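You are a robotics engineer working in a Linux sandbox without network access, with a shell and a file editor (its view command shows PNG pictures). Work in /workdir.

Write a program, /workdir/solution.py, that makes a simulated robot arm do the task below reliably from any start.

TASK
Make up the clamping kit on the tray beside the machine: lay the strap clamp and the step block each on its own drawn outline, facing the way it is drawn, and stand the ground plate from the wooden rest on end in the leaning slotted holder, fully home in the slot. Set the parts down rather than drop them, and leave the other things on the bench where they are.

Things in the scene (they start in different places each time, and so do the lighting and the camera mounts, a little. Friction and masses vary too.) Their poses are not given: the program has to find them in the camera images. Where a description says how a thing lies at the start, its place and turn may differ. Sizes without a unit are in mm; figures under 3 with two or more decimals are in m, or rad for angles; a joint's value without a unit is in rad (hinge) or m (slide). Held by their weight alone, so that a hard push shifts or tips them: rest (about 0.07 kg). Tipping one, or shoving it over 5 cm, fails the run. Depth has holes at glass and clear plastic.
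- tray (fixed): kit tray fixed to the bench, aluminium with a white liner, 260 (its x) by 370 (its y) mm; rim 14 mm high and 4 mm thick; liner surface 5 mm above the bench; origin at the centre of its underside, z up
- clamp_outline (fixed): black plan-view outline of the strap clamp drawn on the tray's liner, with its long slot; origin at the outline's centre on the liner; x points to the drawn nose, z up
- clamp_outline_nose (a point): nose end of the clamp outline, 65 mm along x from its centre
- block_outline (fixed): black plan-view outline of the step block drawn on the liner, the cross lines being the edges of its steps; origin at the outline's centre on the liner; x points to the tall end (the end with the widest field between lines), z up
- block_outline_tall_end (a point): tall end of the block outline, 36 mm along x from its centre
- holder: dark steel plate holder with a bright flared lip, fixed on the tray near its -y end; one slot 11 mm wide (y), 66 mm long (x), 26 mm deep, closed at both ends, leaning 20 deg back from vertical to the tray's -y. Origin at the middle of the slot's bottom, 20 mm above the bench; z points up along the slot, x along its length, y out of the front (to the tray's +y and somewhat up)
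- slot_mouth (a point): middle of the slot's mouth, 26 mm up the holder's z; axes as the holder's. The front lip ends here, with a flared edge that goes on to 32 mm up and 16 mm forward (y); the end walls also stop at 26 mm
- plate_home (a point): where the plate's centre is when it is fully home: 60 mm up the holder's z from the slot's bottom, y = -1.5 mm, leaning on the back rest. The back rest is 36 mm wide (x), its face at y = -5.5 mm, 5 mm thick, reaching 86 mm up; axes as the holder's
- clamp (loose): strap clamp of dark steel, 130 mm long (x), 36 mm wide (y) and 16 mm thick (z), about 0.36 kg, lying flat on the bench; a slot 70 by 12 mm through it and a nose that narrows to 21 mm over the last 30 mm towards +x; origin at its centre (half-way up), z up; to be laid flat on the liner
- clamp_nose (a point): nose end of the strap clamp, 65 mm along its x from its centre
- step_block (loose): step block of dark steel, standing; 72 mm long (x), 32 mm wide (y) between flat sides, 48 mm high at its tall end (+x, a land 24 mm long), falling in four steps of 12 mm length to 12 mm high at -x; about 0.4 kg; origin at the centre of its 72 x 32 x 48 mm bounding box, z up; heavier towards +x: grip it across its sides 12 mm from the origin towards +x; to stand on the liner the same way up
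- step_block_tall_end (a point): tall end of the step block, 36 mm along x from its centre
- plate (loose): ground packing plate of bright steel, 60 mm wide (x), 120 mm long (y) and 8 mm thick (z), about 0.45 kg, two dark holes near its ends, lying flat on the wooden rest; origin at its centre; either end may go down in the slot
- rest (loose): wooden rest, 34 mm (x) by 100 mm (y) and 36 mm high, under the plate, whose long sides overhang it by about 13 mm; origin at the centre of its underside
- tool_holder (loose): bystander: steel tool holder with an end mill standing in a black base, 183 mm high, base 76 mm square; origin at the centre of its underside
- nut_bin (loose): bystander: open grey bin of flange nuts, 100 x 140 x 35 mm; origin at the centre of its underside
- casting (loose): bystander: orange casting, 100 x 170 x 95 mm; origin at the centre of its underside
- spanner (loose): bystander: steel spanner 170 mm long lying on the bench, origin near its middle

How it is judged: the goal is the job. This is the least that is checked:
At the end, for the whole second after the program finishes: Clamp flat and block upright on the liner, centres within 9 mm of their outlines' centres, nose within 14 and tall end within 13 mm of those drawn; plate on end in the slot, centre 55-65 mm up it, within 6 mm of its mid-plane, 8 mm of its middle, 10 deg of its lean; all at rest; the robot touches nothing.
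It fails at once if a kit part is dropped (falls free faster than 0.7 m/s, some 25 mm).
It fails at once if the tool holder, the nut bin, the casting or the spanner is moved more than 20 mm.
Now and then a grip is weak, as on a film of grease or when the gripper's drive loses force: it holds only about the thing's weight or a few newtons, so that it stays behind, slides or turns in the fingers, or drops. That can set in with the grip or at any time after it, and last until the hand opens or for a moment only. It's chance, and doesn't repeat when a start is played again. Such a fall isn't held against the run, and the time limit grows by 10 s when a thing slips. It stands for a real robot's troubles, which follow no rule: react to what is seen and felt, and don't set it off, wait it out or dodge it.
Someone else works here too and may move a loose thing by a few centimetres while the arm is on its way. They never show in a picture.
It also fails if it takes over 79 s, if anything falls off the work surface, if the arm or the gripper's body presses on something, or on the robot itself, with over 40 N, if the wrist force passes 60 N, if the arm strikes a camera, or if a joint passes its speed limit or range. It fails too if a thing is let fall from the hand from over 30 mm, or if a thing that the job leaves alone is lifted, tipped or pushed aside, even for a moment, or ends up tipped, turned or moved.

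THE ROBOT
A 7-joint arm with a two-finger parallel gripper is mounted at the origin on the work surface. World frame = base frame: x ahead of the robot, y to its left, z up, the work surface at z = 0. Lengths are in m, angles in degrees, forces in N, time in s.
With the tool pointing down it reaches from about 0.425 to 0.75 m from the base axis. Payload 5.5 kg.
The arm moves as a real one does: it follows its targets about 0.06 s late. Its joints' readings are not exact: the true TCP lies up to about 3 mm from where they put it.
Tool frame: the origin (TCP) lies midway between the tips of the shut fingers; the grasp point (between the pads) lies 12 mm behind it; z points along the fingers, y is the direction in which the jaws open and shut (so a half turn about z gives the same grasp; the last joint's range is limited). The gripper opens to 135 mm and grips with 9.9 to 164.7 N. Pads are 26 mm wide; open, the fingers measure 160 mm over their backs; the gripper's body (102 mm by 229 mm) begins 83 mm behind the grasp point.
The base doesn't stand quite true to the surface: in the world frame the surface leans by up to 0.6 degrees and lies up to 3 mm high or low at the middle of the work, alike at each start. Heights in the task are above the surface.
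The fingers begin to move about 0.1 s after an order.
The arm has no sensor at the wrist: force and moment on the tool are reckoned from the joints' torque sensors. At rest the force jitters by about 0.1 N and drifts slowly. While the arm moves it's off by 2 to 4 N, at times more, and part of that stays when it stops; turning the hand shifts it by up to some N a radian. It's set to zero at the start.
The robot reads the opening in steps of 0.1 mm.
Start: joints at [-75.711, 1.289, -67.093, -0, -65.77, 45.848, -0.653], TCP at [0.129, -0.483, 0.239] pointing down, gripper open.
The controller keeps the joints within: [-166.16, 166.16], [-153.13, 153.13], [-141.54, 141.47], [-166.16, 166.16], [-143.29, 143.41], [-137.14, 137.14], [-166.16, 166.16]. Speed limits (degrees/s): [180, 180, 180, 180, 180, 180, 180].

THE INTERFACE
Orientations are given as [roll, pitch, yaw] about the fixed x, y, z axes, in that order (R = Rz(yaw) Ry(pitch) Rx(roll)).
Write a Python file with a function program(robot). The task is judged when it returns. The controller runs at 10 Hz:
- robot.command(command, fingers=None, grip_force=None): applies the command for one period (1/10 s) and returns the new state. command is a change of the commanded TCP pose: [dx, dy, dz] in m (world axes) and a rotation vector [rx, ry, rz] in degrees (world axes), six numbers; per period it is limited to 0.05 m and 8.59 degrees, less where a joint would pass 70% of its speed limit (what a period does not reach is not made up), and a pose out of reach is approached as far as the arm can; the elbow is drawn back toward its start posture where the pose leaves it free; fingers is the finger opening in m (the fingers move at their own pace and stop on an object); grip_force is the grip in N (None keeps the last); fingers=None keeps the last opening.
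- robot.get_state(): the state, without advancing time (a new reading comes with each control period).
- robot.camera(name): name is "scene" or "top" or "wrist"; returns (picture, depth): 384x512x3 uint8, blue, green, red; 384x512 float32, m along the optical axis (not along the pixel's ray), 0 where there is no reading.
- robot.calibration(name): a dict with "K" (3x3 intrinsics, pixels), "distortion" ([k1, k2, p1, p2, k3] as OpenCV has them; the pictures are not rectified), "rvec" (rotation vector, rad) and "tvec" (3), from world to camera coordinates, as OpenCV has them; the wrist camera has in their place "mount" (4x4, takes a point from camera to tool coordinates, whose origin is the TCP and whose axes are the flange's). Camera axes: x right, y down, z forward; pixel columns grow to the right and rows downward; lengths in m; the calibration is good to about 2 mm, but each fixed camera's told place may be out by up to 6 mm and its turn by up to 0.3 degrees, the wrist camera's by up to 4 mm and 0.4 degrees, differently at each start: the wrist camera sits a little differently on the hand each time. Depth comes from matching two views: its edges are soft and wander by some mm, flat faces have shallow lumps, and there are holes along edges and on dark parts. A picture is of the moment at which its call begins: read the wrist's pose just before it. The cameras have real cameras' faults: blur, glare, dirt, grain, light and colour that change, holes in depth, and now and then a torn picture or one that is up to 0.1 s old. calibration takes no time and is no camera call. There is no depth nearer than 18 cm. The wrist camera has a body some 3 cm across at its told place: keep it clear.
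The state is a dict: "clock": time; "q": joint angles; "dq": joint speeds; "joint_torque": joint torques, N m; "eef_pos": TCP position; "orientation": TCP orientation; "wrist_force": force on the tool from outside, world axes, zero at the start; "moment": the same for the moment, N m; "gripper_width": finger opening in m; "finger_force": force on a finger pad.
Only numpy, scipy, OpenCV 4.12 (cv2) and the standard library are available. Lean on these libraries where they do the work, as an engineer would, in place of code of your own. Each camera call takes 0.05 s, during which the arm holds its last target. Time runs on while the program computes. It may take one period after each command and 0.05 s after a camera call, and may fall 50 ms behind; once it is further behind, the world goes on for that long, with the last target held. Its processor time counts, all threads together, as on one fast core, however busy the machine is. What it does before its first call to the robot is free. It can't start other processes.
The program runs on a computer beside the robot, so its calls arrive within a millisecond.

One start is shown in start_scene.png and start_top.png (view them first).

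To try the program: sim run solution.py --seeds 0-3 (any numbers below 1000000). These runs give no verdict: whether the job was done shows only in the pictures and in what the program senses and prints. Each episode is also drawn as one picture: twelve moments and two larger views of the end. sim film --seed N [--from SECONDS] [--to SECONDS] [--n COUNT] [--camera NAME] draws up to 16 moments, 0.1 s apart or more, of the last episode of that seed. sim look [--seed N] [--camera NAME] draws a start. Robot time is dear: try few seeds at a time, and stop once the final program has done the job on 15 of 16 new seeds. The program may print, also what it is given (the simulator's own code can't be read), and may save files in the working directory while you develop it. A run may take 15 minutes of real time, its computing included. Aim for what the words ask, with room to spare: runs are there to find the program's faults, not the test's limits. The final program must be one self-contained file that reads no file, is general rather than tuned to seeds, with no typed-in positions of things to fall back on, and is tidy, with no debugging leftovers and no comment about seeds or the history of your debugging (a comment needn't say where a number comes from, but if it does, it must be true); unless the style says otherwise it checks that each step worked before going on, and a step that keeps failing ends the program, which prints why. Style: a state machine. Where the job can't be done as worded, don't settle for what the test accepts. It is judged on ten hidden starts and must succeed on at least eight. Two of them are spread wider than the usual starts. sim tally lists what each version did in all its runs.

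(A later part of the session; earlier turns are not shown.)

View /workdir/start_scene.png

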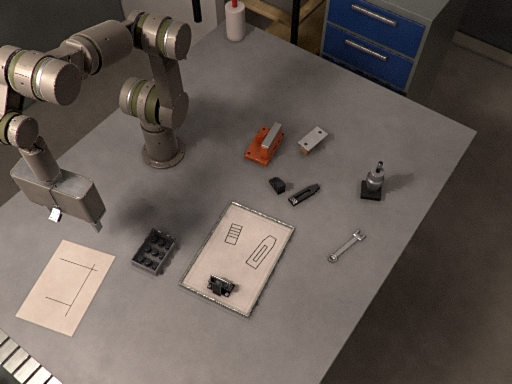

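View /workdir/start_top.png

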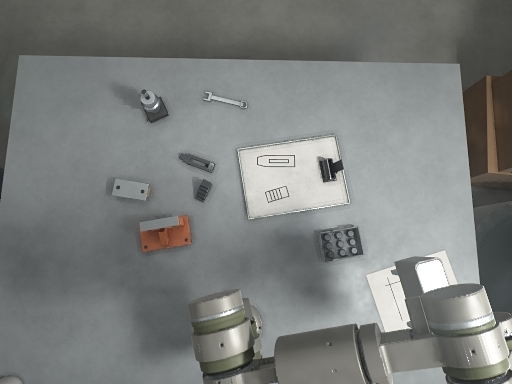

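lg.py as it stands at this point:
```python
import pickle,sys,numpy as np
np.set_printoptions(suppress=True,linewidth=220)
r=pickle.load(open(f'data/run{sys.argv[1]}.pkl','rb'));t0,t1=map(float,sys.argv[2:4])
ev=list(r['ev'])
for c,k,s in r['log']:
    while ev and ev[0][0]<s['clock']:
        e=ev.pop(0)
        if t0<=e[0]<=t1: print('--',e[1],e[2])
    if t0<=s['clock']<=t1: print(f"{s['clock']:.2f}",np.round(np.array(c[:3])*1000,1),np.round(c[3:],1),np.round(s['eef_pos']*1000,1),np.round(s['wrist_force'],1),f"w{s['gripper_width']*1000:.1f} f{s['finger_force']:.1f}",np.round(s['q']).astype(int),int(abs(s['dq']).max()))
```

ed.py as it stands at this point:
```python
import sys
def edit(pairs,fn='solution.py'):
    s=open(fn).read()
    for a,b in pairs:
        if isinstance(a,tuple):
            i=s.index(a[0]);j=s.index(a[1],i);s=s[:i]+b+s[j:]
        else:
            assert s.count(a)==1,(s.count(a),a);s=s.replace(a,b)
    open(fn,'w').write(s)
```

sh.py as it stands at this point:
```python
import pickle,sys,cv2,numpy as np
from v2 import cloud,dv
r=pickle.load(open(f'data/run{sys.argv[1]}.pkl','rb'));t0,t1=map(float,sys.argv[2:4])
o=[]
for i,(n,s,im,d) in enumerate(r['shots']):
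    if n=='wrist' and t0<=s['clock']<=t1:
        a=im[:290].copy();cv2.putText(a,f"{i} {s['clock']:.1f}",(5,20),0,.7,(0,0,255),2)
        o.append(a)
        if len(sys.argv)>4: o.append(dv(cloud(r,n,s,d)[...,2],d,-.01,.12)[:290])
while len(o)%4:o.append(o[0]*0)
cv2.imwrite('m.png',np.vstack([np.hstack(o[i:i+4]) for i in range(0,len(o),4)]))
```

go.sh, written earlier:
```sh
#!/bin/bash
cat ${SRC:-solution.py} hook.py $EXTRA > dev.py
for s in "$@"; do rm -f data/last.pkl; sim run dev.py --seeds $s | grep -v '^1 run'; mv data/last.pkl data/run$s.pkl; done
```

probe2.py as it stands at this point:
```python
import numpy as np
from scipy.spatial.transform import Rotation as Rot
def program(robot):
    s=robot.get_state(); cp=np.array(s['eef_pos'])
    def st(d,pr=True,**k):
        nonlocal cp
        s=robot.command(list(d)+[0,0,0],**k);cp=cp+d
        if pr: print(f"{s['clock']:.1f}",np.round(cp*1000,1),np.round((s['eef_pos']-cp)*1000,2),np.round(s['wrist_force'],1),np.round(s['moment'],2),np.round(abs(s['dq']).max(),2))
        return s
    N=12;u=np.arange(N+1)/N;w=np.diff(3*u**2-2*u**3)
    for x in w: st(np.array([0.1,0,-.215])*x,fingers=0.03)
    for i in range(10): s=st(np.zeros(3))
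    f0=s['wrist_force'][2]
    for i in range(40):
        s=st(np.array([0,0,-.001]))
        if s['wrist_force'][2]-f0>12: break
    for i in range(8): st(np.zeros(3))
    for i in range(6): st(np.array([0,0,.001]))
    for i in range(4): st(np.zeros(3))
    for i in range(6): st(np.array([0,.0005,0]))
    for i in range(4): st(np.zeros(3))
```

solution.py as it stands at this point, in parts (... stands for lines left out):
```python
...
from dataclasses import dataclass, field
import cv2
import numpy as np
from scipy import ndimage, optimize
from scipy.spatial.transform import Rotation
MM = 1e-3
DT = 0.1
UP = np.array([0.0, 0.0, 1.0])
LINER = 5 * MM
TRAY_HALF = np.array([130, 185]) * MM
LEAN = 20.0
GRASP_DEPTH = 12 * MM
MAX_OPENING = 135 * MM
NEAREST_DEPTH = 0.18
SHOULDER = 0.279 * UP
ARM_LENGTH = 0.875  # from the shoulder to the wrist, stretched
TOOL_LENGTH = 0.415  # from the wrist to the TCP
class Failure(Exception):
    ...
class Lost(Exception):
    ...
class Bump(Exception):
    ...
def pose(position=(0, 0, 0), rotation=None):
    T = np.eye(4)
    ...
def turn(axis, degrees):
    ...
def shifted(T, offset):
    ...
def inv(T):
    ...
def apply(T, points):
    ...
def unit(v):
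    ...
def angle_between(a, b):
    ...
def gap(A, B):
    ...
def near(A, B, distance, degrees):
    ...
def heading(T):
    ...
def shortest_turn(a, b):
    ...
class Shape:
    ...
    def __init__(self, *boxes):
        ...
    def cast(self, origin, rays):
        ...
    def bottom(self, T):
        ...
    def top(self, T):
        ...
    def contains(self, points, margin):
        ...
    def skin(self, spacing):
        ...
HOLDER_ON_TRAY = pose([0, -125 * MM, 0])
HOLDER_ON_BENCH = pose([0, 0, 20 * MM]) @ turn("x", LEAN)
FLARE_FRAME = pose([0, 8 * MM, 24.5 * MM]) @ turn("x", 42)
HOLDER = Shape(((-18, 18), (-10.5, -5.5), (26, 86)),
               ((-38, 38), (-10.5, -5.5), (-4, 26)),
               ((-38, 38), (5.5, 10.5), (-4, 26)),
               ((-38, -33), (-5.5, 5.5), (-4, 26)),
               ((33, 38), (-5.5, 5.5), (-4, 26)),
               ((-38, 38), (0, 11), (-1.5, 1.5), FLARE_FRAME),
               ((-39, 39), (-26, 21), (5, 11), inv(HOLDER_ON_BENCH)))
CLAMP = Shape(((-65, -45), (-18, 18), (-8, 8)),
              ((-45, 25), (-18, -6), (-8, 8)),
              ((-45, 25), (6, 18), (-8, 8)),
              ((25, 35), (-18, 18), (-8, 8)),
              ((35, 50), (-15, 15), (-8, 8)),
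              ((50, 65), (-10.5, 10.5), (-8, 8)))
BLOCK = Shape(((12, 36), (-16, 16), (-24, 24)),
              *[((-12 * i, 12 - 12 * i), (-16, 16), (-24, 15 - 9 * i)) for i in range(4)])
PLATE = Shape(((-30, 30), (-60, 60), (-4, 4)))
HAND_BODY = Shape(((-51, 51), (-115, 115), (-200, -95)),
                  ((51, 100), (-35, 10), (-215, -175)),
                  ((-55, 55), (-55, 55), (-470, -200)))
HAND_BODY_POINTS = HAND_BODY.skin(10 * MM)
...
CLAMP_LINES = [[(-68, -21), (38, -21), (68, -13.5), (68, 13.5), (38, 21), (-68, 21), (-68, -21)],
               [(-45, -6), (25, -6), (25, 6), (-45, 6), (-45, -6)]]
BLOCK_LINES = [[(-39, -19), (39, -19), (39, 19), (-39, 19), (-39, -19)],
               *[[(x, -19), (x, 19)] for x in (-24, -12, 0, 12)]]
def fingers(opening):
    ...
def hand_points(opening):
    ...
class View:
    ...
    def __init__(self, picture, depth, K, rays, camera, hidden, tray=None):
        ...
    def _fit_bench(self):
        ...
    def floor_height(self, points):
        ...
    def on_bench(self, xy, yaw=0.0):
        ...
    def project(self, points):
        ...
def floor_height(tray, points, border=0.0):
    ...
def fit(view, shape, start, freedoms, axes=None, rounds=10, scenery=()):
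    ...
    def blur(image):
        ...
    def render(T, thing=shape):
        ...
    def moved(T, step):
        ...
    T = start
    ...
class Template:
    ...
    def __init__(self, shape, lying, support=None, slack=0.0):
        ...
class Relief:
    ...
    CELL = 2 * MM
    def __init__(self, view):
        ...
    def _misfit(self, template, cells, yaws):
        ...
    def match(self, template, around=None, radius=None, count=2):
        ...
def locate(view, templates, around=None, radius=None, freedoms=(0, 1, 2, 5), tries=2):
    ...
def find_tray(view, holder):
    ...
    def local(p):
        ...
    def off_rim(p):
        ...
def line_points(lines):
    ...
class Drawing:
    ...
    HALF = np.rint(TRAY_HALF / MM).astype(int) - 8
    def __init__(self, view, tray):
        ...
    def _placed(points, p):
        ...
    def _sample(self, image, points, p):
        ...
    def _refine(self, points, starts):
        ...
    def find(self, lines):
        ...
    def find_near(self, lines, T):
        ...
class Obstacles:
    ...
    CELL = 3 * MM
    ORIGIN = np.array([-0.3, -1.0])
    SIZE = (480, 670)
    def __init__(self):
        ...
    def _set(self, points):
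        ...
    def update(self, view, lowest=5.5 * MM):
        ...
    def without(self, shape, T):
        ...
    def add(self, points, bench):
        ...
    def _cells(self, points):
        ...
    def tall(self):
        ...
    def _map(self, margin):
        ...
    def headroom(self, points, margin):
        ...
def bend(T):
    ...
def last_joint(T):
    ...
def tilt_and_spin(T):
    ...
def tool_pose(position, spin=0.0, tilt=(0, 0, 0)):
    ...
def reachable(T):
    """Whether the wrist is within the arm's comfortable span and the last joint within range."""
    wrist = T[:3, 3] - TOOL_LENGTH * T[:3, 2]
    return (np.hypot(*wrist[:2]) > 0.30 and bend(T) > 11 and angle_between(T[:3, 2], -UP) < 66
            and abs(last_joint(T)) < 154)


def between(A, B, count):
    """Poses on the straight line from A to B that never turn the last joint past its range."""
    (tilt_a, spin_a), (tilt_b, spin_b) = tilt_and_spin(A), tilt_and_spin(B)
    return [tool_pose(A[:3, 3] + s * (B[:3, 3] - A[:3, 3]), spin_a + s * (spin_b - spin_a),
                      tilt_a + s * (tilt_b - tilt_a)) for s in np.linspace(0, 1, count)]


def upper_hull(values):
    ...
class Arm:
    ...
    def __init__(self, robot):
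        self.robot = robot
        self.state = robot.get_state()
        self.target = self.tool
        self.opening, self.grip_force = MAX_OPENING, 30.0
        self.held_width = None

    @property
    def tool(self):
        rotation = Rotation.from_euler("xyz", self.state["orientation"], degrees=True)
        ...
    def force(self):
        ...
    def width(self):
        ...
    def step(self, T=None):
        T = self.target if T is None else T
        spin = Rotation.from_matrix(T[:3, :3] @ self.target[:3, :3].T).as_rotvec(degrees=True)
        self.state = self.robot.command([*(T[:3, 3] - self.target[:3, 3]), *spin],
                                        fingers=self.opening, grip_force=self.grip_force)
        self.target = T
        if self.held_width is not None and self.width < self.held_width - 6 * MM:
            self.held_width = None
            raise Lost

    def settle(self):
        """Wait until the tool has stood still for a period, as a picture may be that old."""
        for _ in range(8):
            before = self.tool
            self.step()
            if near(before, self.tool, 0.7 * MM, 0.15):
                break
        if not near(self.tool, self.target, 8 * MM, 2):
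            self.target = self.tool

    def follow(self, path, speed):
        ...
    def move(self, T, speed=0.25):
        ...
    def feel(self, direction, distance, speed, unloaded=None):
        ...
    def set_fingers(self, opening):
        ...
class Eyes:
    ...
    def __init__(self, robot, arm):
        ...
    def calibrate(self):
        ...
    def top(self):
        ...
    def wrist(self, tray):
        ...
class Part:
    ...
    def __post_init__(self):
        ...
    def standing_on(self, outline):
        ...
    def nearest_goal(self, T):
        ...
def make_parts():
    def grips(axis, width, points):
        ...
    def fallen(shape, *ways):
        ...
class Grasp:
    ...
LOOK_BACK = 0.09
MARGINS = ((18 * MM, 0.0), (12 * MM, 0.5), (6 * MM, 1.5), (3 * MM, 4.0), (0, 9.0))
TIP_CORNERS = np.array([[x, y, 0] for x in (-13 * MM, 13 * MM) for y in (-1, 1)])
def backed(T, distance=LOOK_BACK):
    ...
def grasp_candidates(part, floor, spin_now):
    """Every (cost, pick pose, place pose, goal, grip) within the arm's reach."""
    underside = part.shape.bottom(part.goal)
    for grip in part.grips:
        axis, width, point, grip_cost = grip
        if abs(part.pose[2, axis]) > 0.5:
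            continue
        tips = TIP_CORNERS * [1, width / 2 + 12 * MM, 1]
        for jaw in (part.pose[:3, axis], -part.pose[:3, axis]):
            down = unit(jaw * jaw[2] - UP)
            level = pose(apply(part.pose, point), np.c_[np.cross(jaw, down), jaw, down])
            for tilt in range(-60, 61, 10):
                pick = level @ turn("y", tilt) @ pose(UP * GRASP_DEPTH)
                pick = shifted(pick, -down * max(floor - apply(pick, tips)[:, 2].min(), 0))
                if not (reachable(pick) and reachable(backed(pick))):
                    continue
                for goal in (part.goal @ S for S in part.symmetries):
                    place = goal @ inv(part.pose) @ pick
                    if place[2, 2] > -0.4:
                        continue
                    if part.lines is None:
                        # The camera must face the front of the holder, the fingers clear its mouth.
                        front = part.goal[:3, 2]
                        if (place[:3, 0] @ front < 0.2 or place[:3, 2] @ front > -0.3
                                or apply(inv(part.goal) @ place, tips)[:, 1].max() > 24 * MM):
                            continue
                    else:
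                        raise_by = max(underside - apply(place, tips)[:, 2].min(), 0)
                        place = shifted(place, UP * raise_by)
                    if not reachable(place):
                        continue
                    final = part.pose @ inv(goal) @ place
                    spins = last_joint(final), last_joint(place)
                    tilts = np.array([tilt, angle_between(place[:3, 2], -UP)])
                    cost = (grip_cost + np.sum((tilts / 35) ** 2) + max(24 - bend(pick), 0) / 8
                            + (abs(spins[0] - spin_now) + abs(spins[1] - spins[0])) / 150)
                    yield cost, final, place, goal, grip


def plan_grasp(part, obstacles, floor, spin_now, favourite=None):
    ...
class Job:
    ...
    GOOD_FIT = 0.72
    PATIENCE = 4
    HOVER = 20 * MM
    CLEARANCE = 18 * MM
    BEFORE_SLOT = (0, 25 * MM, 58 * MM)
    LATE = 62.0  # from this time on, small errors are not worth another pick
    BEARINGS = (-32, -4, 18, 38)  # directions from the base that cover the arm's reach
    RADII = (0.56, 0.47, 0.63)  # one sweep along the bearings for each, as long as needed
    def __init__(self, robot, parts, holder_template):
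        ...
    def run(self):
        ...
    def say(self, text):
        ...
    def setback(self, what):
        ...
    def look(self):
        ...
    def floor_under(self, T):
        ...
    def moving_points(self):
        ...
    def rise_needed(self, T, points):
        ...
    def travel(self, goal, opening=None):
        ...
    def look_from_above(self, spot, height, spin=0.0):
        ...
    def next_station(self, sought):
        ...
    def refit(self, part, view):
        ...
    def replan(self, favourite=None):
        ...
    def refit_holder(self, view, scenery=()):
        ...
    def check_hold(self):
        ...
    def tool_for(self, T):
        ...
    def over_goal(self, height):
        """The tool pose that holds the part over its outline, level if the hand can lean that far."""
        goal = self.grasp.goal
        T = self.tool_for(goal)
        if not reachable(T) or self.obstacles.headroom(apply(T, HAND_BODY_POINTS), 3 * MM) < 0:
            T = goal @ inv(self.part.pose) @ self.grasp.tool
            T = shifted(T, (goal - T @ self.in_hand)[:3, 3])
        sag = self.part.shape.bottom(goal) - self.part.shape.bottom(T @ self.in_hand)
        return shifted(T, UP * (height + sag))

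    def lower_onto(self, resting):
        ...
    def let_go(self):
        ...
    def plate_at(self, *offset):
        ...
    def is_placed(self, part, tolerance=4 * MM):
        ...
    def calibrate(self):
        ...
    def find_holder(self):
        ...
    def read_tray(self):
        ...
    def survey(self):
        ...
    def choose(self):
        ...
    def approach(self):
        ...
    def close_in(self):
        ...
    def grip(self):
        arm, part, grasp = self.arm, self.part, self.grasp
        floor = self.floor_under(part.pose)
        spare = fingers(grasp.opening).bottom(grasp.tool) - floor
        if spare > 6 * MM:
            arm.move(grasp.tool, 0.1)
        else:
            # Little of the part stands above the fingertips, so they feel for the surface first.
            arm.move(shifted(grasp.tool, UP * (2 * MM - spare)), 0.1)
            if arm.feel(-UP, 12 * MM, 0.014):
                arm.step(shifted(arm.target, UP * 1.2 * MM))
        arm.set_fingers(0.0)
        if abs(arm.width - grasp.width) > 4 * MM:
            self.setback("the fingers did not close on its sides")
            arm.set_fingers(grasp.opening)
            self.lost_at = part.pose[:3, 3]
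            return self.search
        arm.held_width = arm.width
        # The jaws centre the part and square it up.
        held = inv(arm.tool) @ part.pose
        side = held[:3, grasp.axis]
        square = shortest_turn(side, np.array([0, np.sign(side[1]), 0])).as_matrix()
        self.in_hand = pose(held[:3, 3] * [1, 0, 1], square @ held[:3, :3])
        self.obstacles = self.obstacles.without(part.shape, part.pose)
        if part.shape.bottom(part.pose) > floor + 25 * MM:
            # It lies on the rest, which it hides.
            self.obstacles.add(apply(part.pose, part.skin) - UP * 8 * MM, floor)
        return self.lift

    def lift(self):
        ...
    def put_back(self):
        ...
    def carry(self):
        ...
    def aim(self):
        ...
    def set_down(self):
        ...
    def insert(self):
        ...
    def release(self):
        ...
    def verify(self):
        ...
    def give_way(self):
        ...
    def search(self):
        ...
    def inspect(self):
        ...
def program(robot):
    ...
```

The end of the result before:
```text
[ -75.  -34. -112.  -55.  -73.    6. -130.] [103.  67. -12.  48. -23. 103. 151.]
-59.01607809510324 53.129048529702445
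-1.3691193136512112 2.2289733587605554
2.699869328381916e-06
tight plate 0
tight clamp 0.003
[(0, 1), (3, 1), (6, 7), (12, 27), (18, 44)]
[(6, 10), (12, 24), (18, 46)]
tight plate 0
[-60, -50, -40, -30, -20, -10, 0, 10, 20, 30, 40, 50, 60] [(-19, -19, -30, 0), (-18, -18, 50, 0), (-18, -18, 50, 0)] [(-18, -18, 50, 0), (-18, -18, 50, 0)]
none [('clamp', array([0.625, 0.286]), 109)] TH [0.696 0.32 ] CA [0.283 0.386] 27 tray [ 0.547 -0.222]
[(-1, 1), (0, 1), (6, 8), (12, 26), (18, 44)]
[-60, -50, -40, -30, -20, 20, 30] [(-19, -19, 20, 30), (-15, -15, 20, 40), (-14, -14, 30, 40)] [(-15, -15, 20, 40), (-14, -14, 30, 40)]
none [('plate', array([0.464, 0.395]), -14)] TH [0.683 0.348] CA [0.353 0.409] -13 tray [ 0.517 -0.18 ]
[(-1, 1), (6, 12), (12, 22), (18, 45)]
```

```bash
cd /workdir; cat > inject2.py <<'E'


_program2 = program
def program(robot):
    import json
    cfg = json.load(open('/workdir/inject.json'))
    _aim = Job.aim
    def aim(self):
        if self.part.name in cfg:
            axis, deg = cfg.pop(self.part.name)
            a = self.arm
            a.move(shifted(a.target, UP*0.05) @ turn(axis, deg))
            a.move(shifted(a.target, -UP*(min(self.part.shape.bottom(a.target@self.in_hand), fingers(.05).bottom(a.target), HAND_BODY.bottom(a.target)-.02)-0.022)))
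            w=a.held_width; a.set_fingers(self.grasp.opening+.03); a.step(); a.step(); print('   INJECT', a.state['clock']); raise Lost
        return _aim(self)
    Job.aim = aim
    _program2(robot)
E
echo '{"block":["x",42]}' > inject.json; EXTRA=inject2.py ./go.sh 108;  echo '{"plate":36}' > inject.json; EXTRA=inject.py ./go.sh 100;  echo '{"plate":28,"block":6}' > inject.json; EXTRA=inject.py ./go.sh 109
```

```text
seed 108: ran (61.13 s, 0.83 s of it while the program computed)
  peaks (forces smoothed over 0.04 s; joint_speed as a share of its limit): {'wrist_N': 14.32, 'joint_speed': 0.44}; upsets: ['clamp was moved 27 mm at 10.0 s']
  printed:
       12.2 grip block tilt 0 margin 0.018 open 0.056 F 28 agree 1.00
       INJECT 19.2583
     19.3 s  block: the part slipped out of the fingers
       23.2 grip block tilt 1 margin 0.018 open 0.056 F 28 agree 1.00
     29.9 s  block is 0.5 mm and 0.2 deg from its outline
       32.8 grip plate tilt 40 margin 0.006 open 0.084 F 28 agree 1.00
       insert F range [-2. -1. -2.] [ 1.  3. 15.] end [ 0.6 -0.  60.6]
     43.9 s  plate is 0.7 along, -0.9 across, -0.2 mm up the slot and 1.1 deg from home
     43.9 s  clamp: no grasp is clear and within reach
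       48.9 grip clamp tilt 0 margin 0.018 open 0.060 F 28 agree 1.00
       touch True tips 1.2
     57.3 s  clamp is 1.5 mm and 0.3 deg from its outline
     59.7 s  plate is 1.2 along, -1.4 across, -0.7 mm up the slot and 0.9 deg from home
     59.7 s  block is 1.3 mm and 0.8 deg from its outline
     59.7 s  clamp is 0.6 mm and 0.6 deg from its outline
     59.7 s  the kit is complete
seed 108 drawn, picture: /workdir/pics/film_35_108.png
seed 100: ran (61.53 s, 0.47 s of it while the program computed)
  peaks (forces smoothed over 0.04 s; joint_speed as a share of its limit): {'wrist_N': 24.8, 'joint_speed': 0.41}
  printed:
       11.1 grip plate tilt 40 margin 0.012 open 0.084 F 28 agree 1.00
       INJECT 16.8083 [ 0.51  -0.431  0.136]
     17.3 s  plate: the part slipped out of the fingers
       24.5 grip plate tilt 30 margin 0.018 open 0.084 F 28 agree 1.00
       touch True tips -1.8
       insert F range [-1. -1. -2.] [2. 2. 8.] end [-0.   0.3 60.9]
     34.3 s  plate is 0.2 along, -0.7 across, -0.7 mm up the slot and 1.5 deg from home
       37.3 grip block tilt 0 margin 0.018 open 0.056 F 28 agree 1.00
     46.0 s  block is 0.7 mm and 0.2 deg from its outline
       49.3 grip clamp tilt 0 margin 0.018 open 0.060 F 28 agree 1.00
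       touch True tips -1.5
     58.4 s  clamp is 0.4 mm and 0.5 deg from its outline
     60.1 s  plate is -0.1 along, -0.9 across, -0.2 mm up the slot and 1.9 deg from home
     60.1 s  block is 0.8 mm and 1.7 deg from its outline
     60.1 s  clamp is 1.3 mm and 0.1 deg from its outline
     60.1 s  the kit is complete
seed 100 drawn, picture: /workdir/pics/film_36_100.png
seed 109: ran (70.4 s, 0.4 s of it while the program computed)
  peaks (forces smoothed over 0.04 s; joint_speed as a share of its limit): {'wrist_N': 28.83, 'joint_speed': 0.43}
  printed:
       10.2 grip plate tilt 40 margin 0.006 open 0.084 F 28 agree 1.00
       INJECT 15.2 [ 0.467 -0.186  0.137]
     15.7 s  plate: the part slipped out of the fingers
       20.3 grip plate tilt 30 margin 0.018 open 0.084 F 28 agree 1.00
       touch True tips -2.4
     22.5 s  plate: the part slipped out of the fingers
       24.8 grip plate tilt 30 margin 0.018 open 0.084 F 28 agree 1.00
       touch True tips -2.2
       insert F range [-1. -1. -2.] [ 3.  1. 18.] end [ 0.3  0.8 60.6]
     34.6 s  plate is 1.1 along, -0.6 across, -0.5 mm up the slot and 1.7 deg from home
       37.2 grip block tilt 0 margin 0.018 open 0.056 F 28 agree 1.00
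       39.3 hold 19.4 mm 0.0 deg
     39.3 s  block: it slides in the fingers
       41.7 grip block tilt 0 margin 0.018 open 0.056 F 28 agree 1.00
       INJECT 44.2833 [0.651 0.101 0.055]
     44.8 s  block: the part slipped out of the fingers
       48.6 grip block tilt 0 margin 0.018 open 0.056 F 28 agree 1.00
     56.0 s  block is 1.3 mm and 0.8 deg from its outline
       58.5 grip clamp tilt 0 margin 0.018 open 0.060 F 28 agree 1.00
       touch True tips -2.0
     67.0 s  clamp is 1.0 mm and 0.2 deg from its outline
     69.0 s  plate is 1.6 along, -1.3 across, -1.6 mm up the slot and 1.4 deg from home
     69.0 s  block is 0.5 mm and 0.9 deg from its outline
     69.0 s  clamp is 1.4 mm and 0.3 deg from its outline
     69.0 s  the kit is complete
seed 109 drawn, picture: /workdir/pics/film_37_109.png
```

```bash
cd /workdir; python3 lg.py 109 21.2 22.7 | cut -c1-100; python3 - <<'E'
from ed import edit
edit([("UP * (2 * MM - spare)), 0.1)\n            if arm.feel(-UP, 12 * MM","UP * (4 * MM - spare)), 0.1)\n            if arm.feel(-UP, 13 * MM")])
E
echo '{"block":["x",56]}' > inject.json; EXTRA=inject2.py ./go.sh 108
```

```text
21.28 [ 0.   0.  -1.3] [0. 0. 0.] [ 479.4 -139.9   15.6] [-1.6  0.5  1.4] w84.0 f0.0 [-42  20 -80  2
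21.38 [ 0.   0.  -1.3] [0. 0. 0.] [ 479.7 -140.1   14.8] [-1.2  0.5  1.6] w84.0 f0.0 [-42  20 -80  2
21.48 [ 0.   0.  -1.3] [0. 0. 0.] [ 479.6 -139.9   13.4] [-0.3 -3.8 21.5] w84.0 f10.6 [-42  20 -80  
21.58 [ 0.  -0.   4.1] [0. 0. 0.] [ 479.6 -139.9   13.4] [-0.5 -4.4 25.7] w84.0 f12.6 [-42  20 -80  
21.68 [0.  0.  1.2] [0. 0. 0.] [ 479.6 -140.    13.3] [-0.6 -4.4 25.6] w84.0 f12.6 [-42  20 -80  24 
21.78 [0. 0. 0.] [0. 0. 0.] [ 479.6 -140.    13.4] [-0.5 -4.4 25.6] w84.0 f12.6 [-42  20 -80  24 -60
21.88 [0. 0. 0.] [0. 0. 0.] [ 478.6 -139.2   13.5] [-13.3   1.5  16.2] w71.7 f8.0 [-42  20 -80  24 -
21.98 [0. 0. 0.] [0. 0. 0.] [ 478.7 -139.2   13.5] [-11.4   1.6  15.7] w59.5 f28.0 [-42  20 -80  24 
22.08 [0. 0. 0.] [0. 0. 0.] [ 478.7 -139.2   13.5] [-11.4   1.6  15.4] w59.5 f28.1 [-42  20 -80  24 
-- lift plate
22.18 [0.  0.  1.1] [-0. -0. -0.] [ 478.7 -139.3   13.5] [-11.3   1.6  15.5] w59.5 f28.1 [-42  20 -8
22.28 [0.  0.  3.3] [0. 0. 0.] [ 478.6 -139.2   13.5] [-7.6 -1.7 12.3] w59.5 f28.3 [-42  20 -80  24 
22.38 [0.  0.  5.6] [0. 0. 0.] [ 479.2 -139.6   14.9] [-0.1  0.5 -4.2] w59.0 f28.0 [-42  20 -80  24 
22.48 [0.  0.  5.6] [0. 0. 0.] [ 478.1 -139.    22.1] [ 1.  -2.3 -1.2] w45.6 f0.0 [-42  20 -79  24 -
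-- give_way plate
22.58 [0.  0.  2.3] [0. 0. 0.] [ 478.7 -138.7   29. ] [-0.1 -0.5  1. ] w9.3 f0.0 [-42  20 -79  24 -6
22.68 [0. 0. 7.] [0. 0. 0.] [ 478.8 -138.8   34.9] [-0.3 -0.6 -0.5] w21.8 f0.0 [-42  19 -78  24 -61 
seed 108: ran (67.5 s, 0.75 s of it while the program computed)
  peaks (forces smoothed over 0.04 s; joint_speed as a share of its limit): {'wrist_N': 17.74, 'joint_speed': 0.44}; upsets: ['clamp was moved 27 mm at 10.1 s']
  printed:
       12.2 grip block tilt 0 margin 0.018 open 0.056 F 28 agree 1.00
       14.3 hold 19.5 mm 0.2 deg
     14.3 s  block: it slides in the fingers
       16.8 grip block tilt 0 margin 0.018 open 0.056 F 28 agree 0.99
       INJECT 24.1833
     24.2 s  block: the part slipped out of the fingers
       29.4 grip block tilt 1 margin 0.018 open 0.056 F 28 agree 1.00
     36.5 s  block is 0.3 mm and 0.2 deg from its outline
       39.4 grip plate tilt 40 margin 0.006 open 0.084 F 28 agree 1.00
       insert F range [-2. -0. -1.] [ 0.  2. 10.] end [ 0.4  0.2 60.7]
     50.4 s  plate is 0.8 along, -0.9 across, 0.2 mm up the slot and 1.1 deg from home
       55.0 grip clamp tilt 0 margin 0.018 open 0.060 F 28 agree 1.00
       touch True tips 0.6
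     63.5 s  clamp is 1.2 mm and 0.1 deg from its outline
     66.1 s  plate is 2.0 along, -1.3 across, -0.9 mm up the slot and 0.8 deg from home
     66.1 s  block is 1.1 mm and 0.8 deg from its outline
     66.1 s  clamp is 0.5 mm and 0.8 deg from its outline
     66.1 s  the kit is complete
seed 108 drawn, picture: /workdir/pics/film_38_108.png
```

```bash
cd /workdir; sed -i 's/a.set_fingers(self.grasp.opening+.03)/a.set_fingers(self.grasp.opening)/; s/a.step(); a.step(); print/a.move(shifted(backed(a.target),UP*.01),.1); print/' inject2.py; echo '{"block":["x",72]}' > inject.json; EXTRA=inject2.py ./go.sh 108; python3 sh.py 108 17 45
```

View /workdir/m.png

```text
seed 108: ran (54.63 s, 1.18 s of it while the program computed)
  peaks (forces smoothed over 0.04 s; joint_speed as a share of its limit): {'wrist_N': 19.22, 'joint_speed': 0.7}; upsets: ['clamp was moved 27 mm at 10.0 s']
  printed:
       12.2 grip block tilt 0 margin 0.018 open 0.056 F 28 agree 1.00
       INJECT 20.3583
     20.4 s  block: the part slipped out of the fingers
       27.0 grip plate tilt 40 margin 0.006 open 0.084 F 28 agree 1.00
       insert F range [-4. -5. -1.] [ 0.  2. 15.] end [-1.6  1.2 60.2]
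     38.1 s  plate is -1.7 along, -0.4 across, -0.3 mm up the slot and 2.2 deg from home
       42.3 grip clamp tilt 0 margin 0.018 open 0.060 F 28 agree 1.00
       touch True tips 0.6
     50.7 s  clamp is 2.4 mm and 0.4 deg from its outline
     50.7 s  block: no grasp is clear and within reach
     51.8 s  block: no grasp is clear and within reach
     52.3 s  block: no grasp is clear and within reach
     52.7 s  block: no grasp is clear and within reach
     53.1 s  block: no grasp is clear and within reach
    Giving up: block: no grasp is clear and within reach, 5 times
seed 108 drawn, picture: /workdir/pics/film_39_108.png
```

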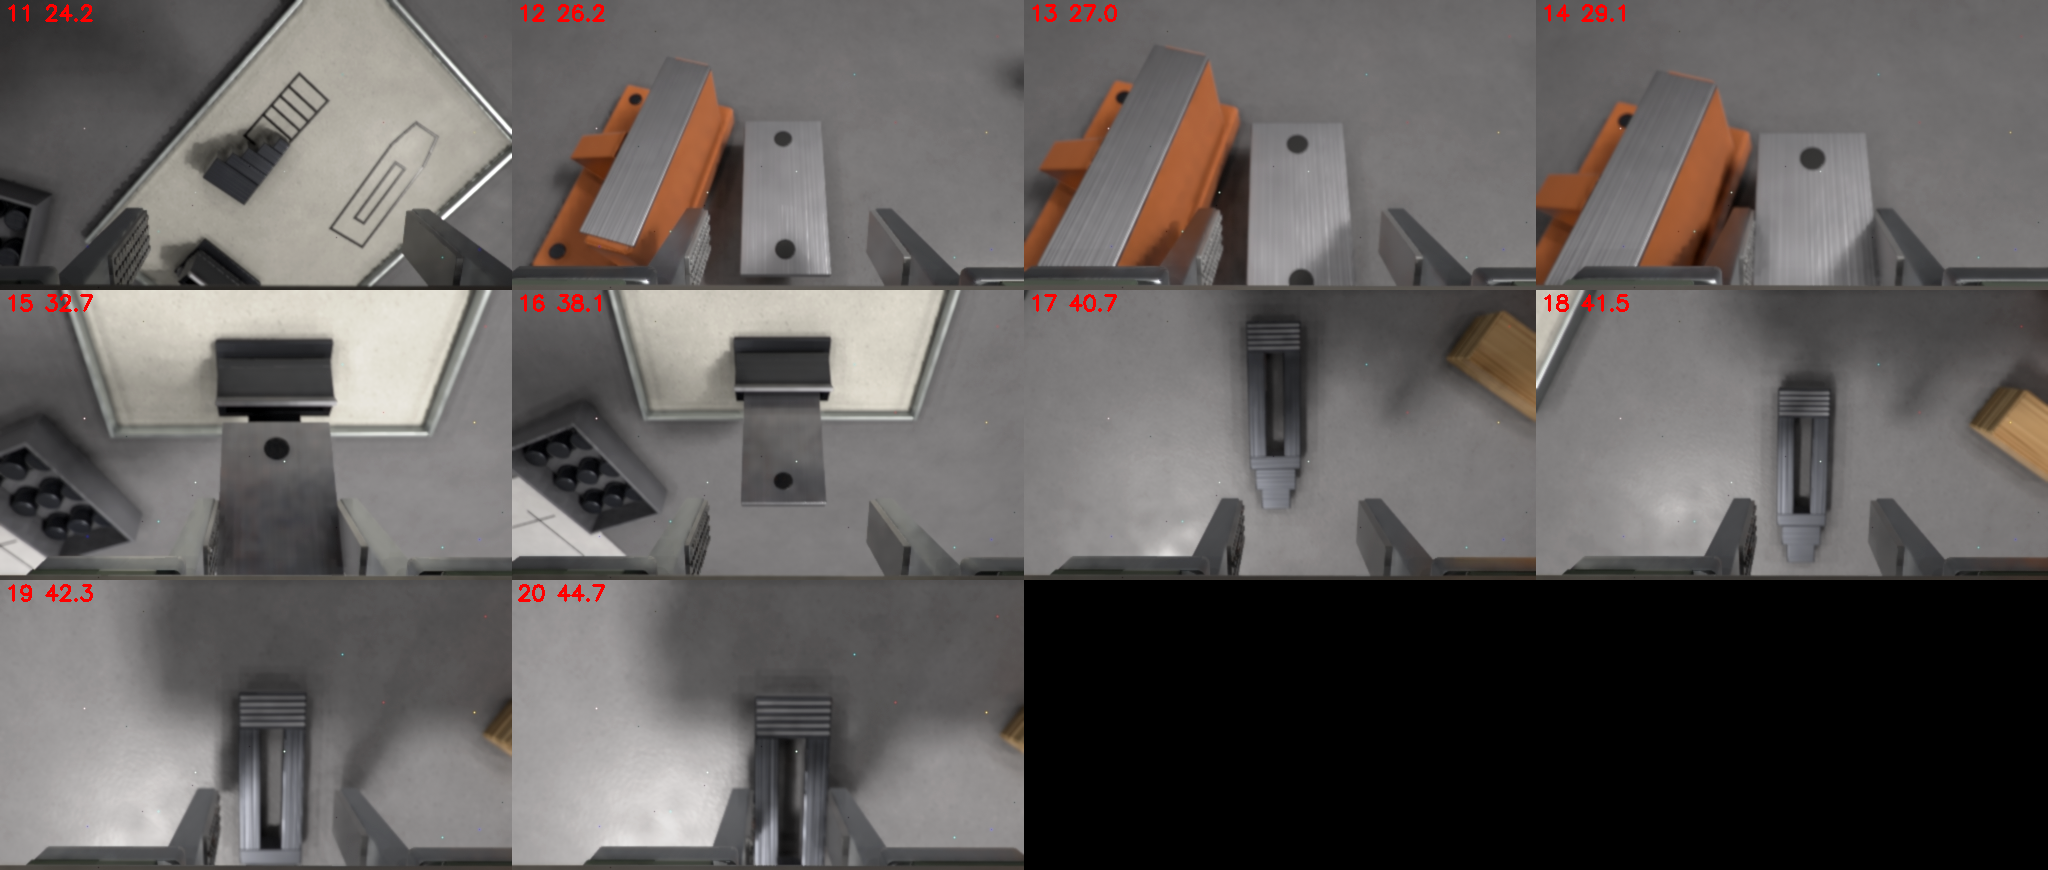

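```bash
cd /workdir; python3 - <<'E'
from ed import edit
edit([
("""def between(""",'''def eased(T, degrees):
    """The tool pose leaning so much less, with the TCP where it was."""
    tilt = shortest_turn(T[:3, 2], -UP)
    share = min(np.radians(degrees) / max(tilt.magnitude(), 1e-6), 1)
    return pose(T[:3, 3], Rotation.from_rotvec(share * tilt.as_rotvec()).as_matrix() @ T[:3, :3])


def between('''),
("""                    if not reachable(place):
                        continue
                    final = part.pose @ inv(goal) @ place
""","""                    final = part.pose @ inv(goal) @ place
                    if toppled and not reachable(place):
                        # Let go nearly upright, it rocks onto its base and can be placed afresh.
                        place = eased(place, 25)
                    if not reachable(place):
                        continue
"""),
("""    underside = part.shape.bottom(part.goal)
""","""    underside = part.shape.bottom(part.goal)
    toppled = part.lines is not None and abs(part.pose[2, 2]) < 0.5
"""),
("""                    if place[2, 2] > -0.4:
""","""                    if place[2, 2] > -0.1:
"""),
(("        T = self.tool_for(goal)\n        if not reachable","        sag ="),"""        for ease in range(0, 91, 5):
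            T = eased(self.tool_for(goal), ease)
            T = shifted(T, (goal - T @ self.in_hand)[:3, 3])
            if reachable(T) and self.obstacles.headroom(apply(T, HAND_BODY_POINTS), 3 * MM) > 0:
                break
"""),
("        self.held_width = None\n\n    @property\n    def tool","        self.held_width = None\n        self.adrift = False  # whether the controller may have cut a command short\n\n    @property\n    def tool"),
("        self.target = T\n        if self.held","        self.target = T\n        self.adrift |= np.abs(self.state[\"dq\"]).max() > 105 or bend(T) < 8\n        if self.held"),
("""        for _ in range(8):
            before = self.tool
            self.step()
            if near(before, self.tool, 0.7 * MM, 0.15):
                break
        if not near(self.tool, self.target, 8 * MM, 2):
            self.target = self.tool
""","""        for i in range(8):
            before = self.tool
            self.step()
            if near(before, self.tool, 0.7 * MM, 0.15) and (i > 3 or not self.adrift):
                break
        if not near(self.tool, self.target, *((1.5 * MM, 0.3) if self.adrift else (8 * MM, 2))):
            self.target = self.tool
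        self.adrift = False
"""),
])
E
EXTRA=inject2.py ./go.sh 108
```

```text
seed 108: ran (67.43 s, 0.72 s of it while the program computed)
  peaks (forces smoothed over 0.04 s; joint_speed as a share of its limit): {'wrist_N': 27.7, 'joint_speed': 0.7}; upsets: ['clamp was moved 27 mm at 10.0 s']
  printed:
       12.2 grip block tilt 0 margin 0.018 open 0.056 F 28 agree 1.00
       INJECT 20.2667
     20.3 s  block: the part slipped out of the fingers
       26.8 grip block tilt 20 margin 0.018 open 0.096 F 70 agree 1.00
       touch True tips -0.1
     32.1 s  block: its outline is unclear from here, so the first reading stands
     36.0 s  block is 1.7 mm and 0.5 deg from its outline
       39.8 grip plate tilt 40 margin 0.006 open 0.084 F 28 agree 1.00
       insert F range [-3. -8. -0.] [ 0.  2. 14.] end [-1.4  0.1 60. ]
     50.8 s  plate is -1.3 along, -0.9 across, -1.0 mm up the slot and 1.3 deg from home
       55.2 grip clamp tilt 0 margin 0.018 open 0.060 F 28 agree 1.00
       touch True tips 0.7
     63.5 s  clamp is 2.3 mm and 0.3 deg from its outline
     66.0 s  plate is -0.5 along, -1.2 across, 0.1 mm up the slot and 0.9 deg from home
     66.0 s  block is 1.2 mm and 0.3 deg from its outline
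     66.0 s  clamp is 2.4 mm and 0.3 deg from its outline
     66.0 s  the kit is complete
seed 108 drawn, picture: /workdir/pics/film_40_108.png
```

```bash
cd /workdir; awk 'length>110{print FILENAME": "FNR": "length}' solution.py; wc -l solution.py; sed -n 135,480p solution.py
```

```bash
cd /workdir; sed -n 480,830p solution.py
```

```bash
cd /workdir; sed -n '830,$p' solution.py
```

```text
solution.py: 309: 120
solution.py: 1001: 112
solution.py: 1301: 111
1439 solution.py
            grid = np.array(np.meshgrid(*axes)).reshape(3, -1).T
            points.append(apply(T, grid[np.abs(grid).max(1) == 1] * half))
        return np.vstack(points)


# The spot under the holder's origin, the holder's frame as seen from there, and its flare's frame.
HOLDER_ON_TRAY = pose([0, -125 * MM, 0])
HOLDER_ON_BENCH = pose([0, 0, 20 * MM]) @ turn("x", LEAN)
FLARE_FRAME = pose([0, 8 * MM, 24.5 * MM]) @ turn("x", 42)
HOLDER = Shape(((-18, 18), (-10.5, -5.5), (26, 86)),
               ((-38, 38), (-10.5, -5.5), (-4, 26)),
               ((-38, 38), (5.5, 10.5), (-4, 26)),
               ((-38, -33), (-5.5, 5.5), (-4, 26)),
               ((33, 38), (-5.5, 5.5), (-4, 26)),
               ((-38, 38), (0, 11), (-1.5, 1.5), FLARE_FRAME),
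               ((-39, 39), (-26, 21), (5, 11), inv(HOLDER_ON_BENCH)))
CLAMP = Shape(((-65, -45), (-18, 18), (-8, 8)),
              ((-45, 25), (-18, -6), (-8, 8)),
              ((-45, 25), (6, 18), (-8, 8)),
              ((25, 35), (-18, 18), (-8, 8)),
              ((35, 50), (-15, 15), (-8, 8)),
              ((50, 65), (-10.5, 10.5), (-8, 8)))
BLOCK = Shape(((12, 36), (-16, 16), (-24, 24)),
              *[((-12 * i, 12 - 12 * i), (-16, 16), (-24, 15 - 9 * i)) for i in range(4)])
PLATE = Shape(((-30, 30), (-60, 60), (-4, 4)))
HAND_BODY = Shape(((-51, 51), (-115, 115), (-200, -95)),
                  ((51, 100), (-35, 10), (-215, -175)),
                  ((-55, 55), (-55, 55), (-470, -200)))
HAND_BODY_POINTS = HAND_BODY.skin(10 * MM)

# The outlines run 3 mm outside the parts' edges.
CLAMP_LINES = [[(-68, -21), (38, -21), (68, -13.5), (68, 13.5), (38, 21), (-68, 21), (-68, -21)],
               [(-45, -6), (25, -6), (25, 6), (-45, 6), (-45, -6)]]
BLOCK_LINES = [[(-39, -19), (39, -19), (39, 19), (-39, 19), (-39, -19)],
               *[[(x, -19), (x, 19)] for x in (-24, -12, 0, 12)]]


def fingers(opening):
    """The two fingers in the tool frame; they thicken towards their roots."""
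    inner = opening / 2 / MM
    return Shape(*[((-13, 13), (side * inner, side * (inner + thickness)), reach)
                   for side in (-1, 1) for thickness, reach in ((12.5, (-55, 0)), (24, (-95, -55)))])


def hand_points(opening):
    return np.vstack([fingers(opening).skin(6 * MM), HAND_BODY_POINTS])


# -------------------------------------------------------------------------------- perception

class View:
    """One depth and colour picture with its camera pose, its points and the bench plane."""

    def __init__(self, picture, depth, K, rays, camera, hidden, tray=None):
        self.picture, self.K, self.rays, self.camera, self.tray = picture, K, rays, camera, tray
        self.hidden, self.valid = hidden, (depth > 0) & ~hidden
        self.depth = np.where(self.valid, depth, 0).astype(np.float32)
        smooth = cv2.medianBlur(self.depth, 3)
        relief = cv2.morphologyEx(smooth, cv2.MORPH_GRADIENT, np.ones((3, 3)))
        # Points on soft depth edges lie in mid-air and are not solid.
        self.solid = self.valid & (smooth > 0) & (relief < 5 * MM + 5 * smooth / K[0, 0])
        self.points = cv2.transform(rays * smooth[..., None], camera[:3])
        self.plane = self._fit_bench()
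        self.height = cv2.transform(self.points, np.array([[-self.plane[0], -self.plane[1], 1,
                                                            -self.plane[2]]]))
        self.normal = unit(np.array([-self.plane[0], -self.plane[1], 1]))

    def _fit_bench(self):
        """Coefficients of z = a x + b y + c; the liner counts as bench raised by its thickness."""
        grid, ok = self.points[::6, ::6].astype(float), self.solid[::6, ::6]
        ok = ok & (np.abs(grid[..., 2]) < 20 * MM)
        if ok.sum() < 100:
            return np.zeros(3)
        pairs = np.vstack([(grid[4:] - grid[:-4])[ok[4:] & ok[:-4]],
                           (grid[:, 4:] - grid[:, :-4])[ok[:, 4:] & ok[:, :-4]]])
        slope = np.zeros(2)
        for limit in (4 * MM, 2.5 * MM, 2.5 * MM):
            flat = np.abs(pairs[:, :2] @ slope - pairs[:, 2]) < limit
            slope = np.linalg.lstsq(pairs[flat, :2], pairs[flat, 2], rcond=None)[0]
        points = grid[ok]
        z = points[:, 2] - self.floor_height(points)
        A = np.c_[points[:, :2], np.ones(len(z))]
        plane = np.r_[slope, np.percentile(z - points[:, :2] @ slope, 30)]
        for limit in (2.5 * MM, 2 * MM, 2 * MM):
            flat = np.abs(A @ plane - z) < limit
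            plane = np.linalg.lstsq(A[flat], z[flat], rcond=None)[0]
        return plane

    def floor_height(self, points):
        return floor_height(self.tray, points)

    def on_bench(self, xy, yaw=0.0):
        """The frame that stands on the bench at xy, turned by yaw."""
        origin = [xy[0], xy[1], self.plane @ [xy[0], xy[1], 1]]
        return pose(origin, shortest_turn(UP, self.normal).as_matrix()) @ turn("z", yaw)

    def project(self, points):
        local = apply(inv(self.camera), points)
        depth = np.maximum(local[:, 2], 1 * MM)
        return local[:, :2] / depth[:, None] * np.diag(self.K)[:2] + self.K[:2, 2], local[:, 2]


def floor_height(tray, points, border=0.0):
    """Height above the bench of what things lie on: the liner in the tray, else nothing."""
    if tray is None:
        return np.zeros(len(points))
    return LINER * (np.abs((points[:, :2] - tray[:2, 3]) @ tray[:2, :2]) < TRAY_HALF + border).all(1)


def fit(view, shape, start, freedoms, axes=None, rounds=10, scenery=()):
    """Refine a pose by rendering the shape into the depth picture.

    freedoms picks from shifts along (0-2) and turns about (3-5) the columns of axes.
    scenery lists the (shape, pose) of things that may hide it.
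    Returns the pose and the share of the shape and its fringe that agrees with the picture.
    """
    axes = np.eye(3) if axes is None else axes
    pixels, ranges = view.project(apply(start, shape.corners))
    scale = view.K[0, 0] / max(ranges.mean(), 0.1)
    low = np.maximum(pixels.min(0) - 10 * MM * scale, 0).astype(int)
    high = np.minimum(pixels.max(0) + 10 * MM * scale, view.depth.shape[::-1]).astype(int)
    if ranges.min() < 0.05 or (high - low).min() < 20:
        return start, 0.0
    stride = int(np.ceil(np.sqrt(np.prod(high - low) / 9000)))
    window = np.s_[low[1]:high[1]:stride, low[0]:high[0]:stride]
    size = view.depth[window].shape
    eye = view.camera[:3, 3]
    rays = view.rays[window].reshape(-1, 3) @ view.camera[:3, :3].T
    floor = view.on_bench(eye)[:3, 3] + UP * view.floor_height(start[None, :3, 3])
    to_floor = (floor - eye) @ view.normal / np.minimum(rays @ view.normal, -1e-3)
    backdrop = np.minimum(to_floor, ranges.max() + 25 * MM).astype(np.float32).reshape(size)
    rays = np.ascontiguousarray(rays.T, np.float32)

    def blur(image):
        return cv2.GaussianBlur(image, (5, 5), 1.0)

    def render(T, thing=shape):
        back = inv(T)
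        hits = thing.cast(apply(back, eye), back[:3, :3].astype(np.float32) @ rays)
        return np.minimum(hits.reshape(size), backdrop)

    def moved(T, step):
        full = np.zeros(6)
        full[freedoms] = step
        spin = Rotation.from_rotvec(axes @ full[3:] / lever).as_matrix()
        return pose(T[:3, 3] + axes @ full[:3], spin @ T[:3, :3])

    for thing, T in scenery:
        backdrop = render(T, thing)
    lever = np.abs(shape.corners).max()
    valid = view.valid[window].astype(np.float32)
    cover = blur(valid)
    seen = blur(np.minimum(view.depth[window], backdrop) * valid) / np.maximum(cover, 1e-3)
    usable = cover > 0.6
    probe = 0.6 * stride / scale
    wander = 1.0 * MM * scale / stride
    T = start
    for _ in range(rounds):
        sharp = render(T)
        model = blur(sharp)
        noise = np.hypot(1.0 * MM, wander * np.hypot(*np.gradient(model)))
        misfit = (seen - model) / noise
        weight = (usable / (1 + (misfit / 2) ** 2)).ravel()
        J = np.array([(blur(render(moved(T, e)) - render(moved(T, -e))) / noise).ravel()
                      for e in probe * np.eye(len(freedoms))]) / (2 * probe)
        damping = np.eye(len(freedoms)) * 10 / MM ** 2
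        step = np.linalg.solve((J * weight) @ J.T + damping, J @ (weight * misfit.ravel()))
        T = moved(T, 1.3 * step)
        if np.abs(step).max() < 0.12 * MM:
            break
    body = sharp < backdrop
    if (body & usable).sum() < max(0.2 * (body & (sharp > NEAREST_DEPTH)).sum(), 60):
        return T, 0.0
    # A shape sunk into the floor would agree with any empty patch of it.
    if shape.bottom(inv(view.on_bench(T[:2, 3])) @ T) < -5 * MM or np.median((backdrop - seen)[body & usable]) < 4 * MM:
        return T, 0.0
    fringe = ndimage.binary_dilation(body, iterations=max(int(3 * MM * scale / stride), 1))
    return T, float(np.mean(np.abs(misfit[fringe & usable]) < 3))


class Template:
    """Heights of a shape lying in one way, sampled over its footprint and a ring around it."""

    def __init__(self, shape, lying, support=None, slack=0.0):
        """support is the height of the shape's frame; by default the shape touches the floor."""
        corners = apply(lying, shape.corners)
        self.shape, self.slack = shape, slack
        self.lying = shifted(lying, UP * (-corners[:, 2].min() if support is None else support))
        low, high = corners.min(0)[:2] - 14 * MM, corners.max(0)[:2] + 14 * MM
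        grid = np.mgrid[low[0]:high[0]:MM, low[1]:high[1]:MM]
        xy = grid.reshape(2, -1).T
        back, eye = inv(self.lying), 10 * UP
        rays = back[:3, :3] @ (np.c_[xy, np.zeros(len(xy))] - eye).T
        hits = shape.cast(apply(back, eye), rays.astype(np.float32))
        top = np.where(np.isfinite(hits), 10 * (1 - hits), 0).reshape(grid.shape[1:])
        body = top > 0
        inside = ndimage.distance_transform_edt(body).ravel()
        outside = ndimage.distance_transform_edt(~body).ravel()
        even = (ndimage.morphological_gradient(top, 5) < 16 * MM).ravel()
        rng = np.random.default_rng(0)
        on = rng.choice(np.flatnonzero((inside > 3) & (inside < 12) & even), 60, replace=False)
        off = rng.choice(np.flatnonzero((outside > 4) & (outside < 9)), 50, replace=False)
        anchor = np.argmax(np.minimum(inside, 8) * even * top.ravel()
                           - 0.01 * np.linalg.norm(xy, axis=1))
        self.anchor, self.anchor_height = xy[anchor], top.ravel()[anchor]
        self.offsets = xy[np.r_[on, off]] - self.anchor
        self.heights = np.r_[top.ravel()[on], np.zeros(len(off))].astype(np.float32)
        self.ring_limit = max(0.7 * np.median(top[body]), 6 * MM)


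class Relief:
    """A view's heights above bench or liner on a grid, for matching templates."""
    CELL = 2 * MM

    def __init__(self, view):
        self.view = view
        keep = view.solid & (view.height > -20 * MM) & (view.depth < 0.9)
        points = view.points[keep]
        heights = (view.height[keep] - view.floor_height(points)).astype(np.float32)
        self.origin = view.camera[:2, 3] - 0.9
        cells = ((points[:, :2] - self.origin) / self.CELL).round().astype(int).clip(80, 820)
        self.grid = np.full((900, 900), -1, np.float32)
        np.maximum.at(self.grid, (cells[:, 0], cells[:, 1]), heights)

    def _misfit(self, template, cells, yaws):
        c, s = np.cos(np.radians(yaws))[:, None], np.sin(np.radians(yaws))[:, None]
        x, y = template.offsets.T / self.CELL
        offsets = np.rint(c * x - s * y) * 900 + np.rint(s * x + c * y)
        seen = self.grid.ravel()[(cells @ [900, 1])[:, None, None] + offsets.astype(int)]
        on = template.heights > 0
        above = np.where(on, 7 * MM + template.slack, template.ring_limit).astype(np.float32)
        below = np.where(on, 6 * MM, 1.0).astype(np.float32)
        excess = seen - template.heights
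        loss = np.minimum(np.maximum(excess / above, -excess / below) ** 2, 1)
        return np.where(seen < -0.5, np.where(on, 0.5, 0.2).astype(np.float32), loss).mean(2)

    def match(self, template, around=None, radius=None, count=2):
        """The best few distinct (misfit, pose) of the template."""
        excess = self.grid[::2, ::2] - template.anchor_height
        cells = 2 * np.argwhere((excess > -4 * MM) & (excess < 5 * MM + template.slack))
        if around is not None:
            cells = cells[np.linalg.norm(cells * self.CELL + self.origin - around[:2], axis=1) < radius]
        if len(cells) == 0:
            return []
        cells = cells[::len(cells) // 1200 + 1]
        yaws = np.arange(0, 360, 10.0)
        coarse = self._misfit(template, cells, yaws)
        block = np.mgrid[-2:3, -2:3].reshape(2, -1).T
        found = []
        for _ in range(count):
            i, j = np.unravel_index(coarse.argmin(), coarse.shape)
            fine_yaws = yaws[j] + np.arange(-8, 9, 2.0)
            fine = self._misfit(template, cells[i] + block, fine_yaws)
            k, m = np.unravel_index(fine.argmin(), fine.shape)
            xy = (cells[i] + block[k]) * self.CELL + self.origin
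            T = self.view.on_bench(xy, fine_yaws[m]) @ pose([*-template.anchor, 0]) @ template.lying
            found.append((fine[k, m], shifted(T, UP * self.view.floor_height(T[None, :3, 3]))))
            close = np.linalg.norm(cells - cells[i], axis=1) * self.CELL < 60 * MM
            coarse[np.ix_(close, np.abs((yaws - yaws[j] + 180) % 360 - 180) < 45)] = 1
        return found


def locate(view, templates, around=None, radius=None, freedoms=(0, 1, 2, 5), tries=2):
    """The best (pose, agreement) of any of the templates in the view, or (None, 0)."""
    relief = Relief(view)
    guesses = sorted(((misfit, T, template) for template in templates
                      for misfit, T in relief.match(template, around, radius)), key=lambda g: g[0])
    best, best_merit = (None, 0.0), 0.0
    for misfit, T, template in guesses[:tries]:
        if misfit > min(0.36, guesses[0][0] + 0.04 * tries):
            break
        T, agreement = fit(view, template.shape, T, list(freedoms))
        if agreement - misfit > best_merit:
            best, best_merit = (T, agreement), agreement - misfit
    return best


def find_tray(view, holder):
    """The tray's pose from its rim, starting from the holder; None if the rim does not show."""
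    rim = view.points[view.valid & (view.height > 9 * MM) & (view.height < 17 * MM)][::2, :2]
    base = holder @ inv(HOLDER_ON_BENCH)
    guess = np.r_[(base @ inv(HOLDER_ON_TRAY))[:2, 3], np.radians(heading(base))]

    def local(p):
        return (rim - p[:2]) @ turn("z", np.degrees(p[2]))[:2, :2]

    def off_rim(p):
        return (np.abs(local(p)) - (TRAY_HALF - 2 * MM)).max(1)

    rim = rim[np.abs(off_rim(guess)) < 30 * MM]
    if len(rim) < 200:
        return None
    for scale in (8 * MM, 2 * MM):
        guess = optimize.least_squares(off_rim, guess, loss="cauchy", f_scale=scale, max_nfev=15).x
    sides = np.abs(np.abs(local(guess)) - (TRAY_HALF - 2 * MM)) < 4 * MM
    return view.on_bench(guess[:2], np.degrees(guess[2])) if sides.sum(0).min() > 60 else None


def line_points(lines):
    return np.vstack([np.linspace(a, b, int(np.hypot(b[0] - a[0], b[1] - a[1])), endpoint=False)
                      for line in lines for a, b in zip(line, line[1:])])


class Drawing:
    """How much darker than its surroundings the liner is, on a 1 mm grid over the tray."""
    HALF = np.rint(TRAY_HALF / MM).astype(int) - 8

    def __init__(self, view, tray):
        y, x = np.mgrid[-self.HALF[1]:self.HALF[1] + 1, -self.HALF[0]:self.HALF[0] + 1] * MM
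        self.liner = view.on_bench(tray[:2, 3], heading(tray)) @ pose(UP * LINER)
        pixels = view.project(apply(self.liner, np.c_[x.ravel(), y.ravel(), np.zeros(x.size)]))[0]
        pixels = pixels.reshape(*x.shape, 2).astype(np.float32)
        grey = cv2.cvtColor(view.picture, cv2.COLOR_BGR2GRAY).astype(np.float32)
        grey = cv2.GaussianBlur(cv2.remap(grey, pixels, None, cv2.INTER_LINEAR), (0, 0), 0.7)
        paper = cv2.morphologyEx(grey, cv2.MORPH_CLOSE, np.ones((9, 9)))
        raised = view.hidden | (view.valid & (view.height > LINER + 5 * MM))
        covered = cv2.remap(raised.astype(np.uint8), pixels, None, cv2.INTER_NEAREST, borderValue=1)
        self.bare = (cv2.dilate(covered, np.ones((7, 7))) == 0).astype(np.float32)
        ink = (paper - grey) / (paper + 5) * self.bare
        self.ink = cv2.GaussianBlur(np.minimum(ink, np.percentile(ink, 99.5)), (0, 0), 1.0)

    @staticmethod
    def _placed(points, p):
        return points @ turn("z", p[2])[:2, :2].T + p[:2]

    def _sample(self, image, points, p):
        return ndimage.map_coordinates(image, self._placed(points, p).T[::-1], order=1)

    def _refine(self, points, starts):
        """The outline's pose, and the share of its visible length that is inked (0 if in doubt)."""
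        runs = [optimize.minimize(lambda p: -self._sample(self.ink, points, p).mean(), start,
                                  method="Nelder-Mead",
                                  options=dict(initial_simplex=[start, *(start + 1.5 * np.eye(3))],
                                               xatol=0.05)) for start in starts]
        runs.sort(key=lambda run: run.fun)
        best = runs[0].x
        doubtful = len(runs) > 1 and runs[1].fun < 0.97 * runs[0].fun
        T = self.liner @ pose([*(best[:2] - self.HALF) * MM, 0]) @ turn("z", best[2])
        along = self._sample(self.ink, points, best)[self._sample(self.bare, points, best) > 0.9]
        if doubtful or len(along) < 0.6 * len(points):
            return T, 0.0
        grain = np.median(self.ink[self.bare > 0])
        return T, np.mean(along > max(0.35 * np.percentile(along, 70), 2 * grain))

    def find(self, lines):
        """Search the whole liner for an outline."""
```

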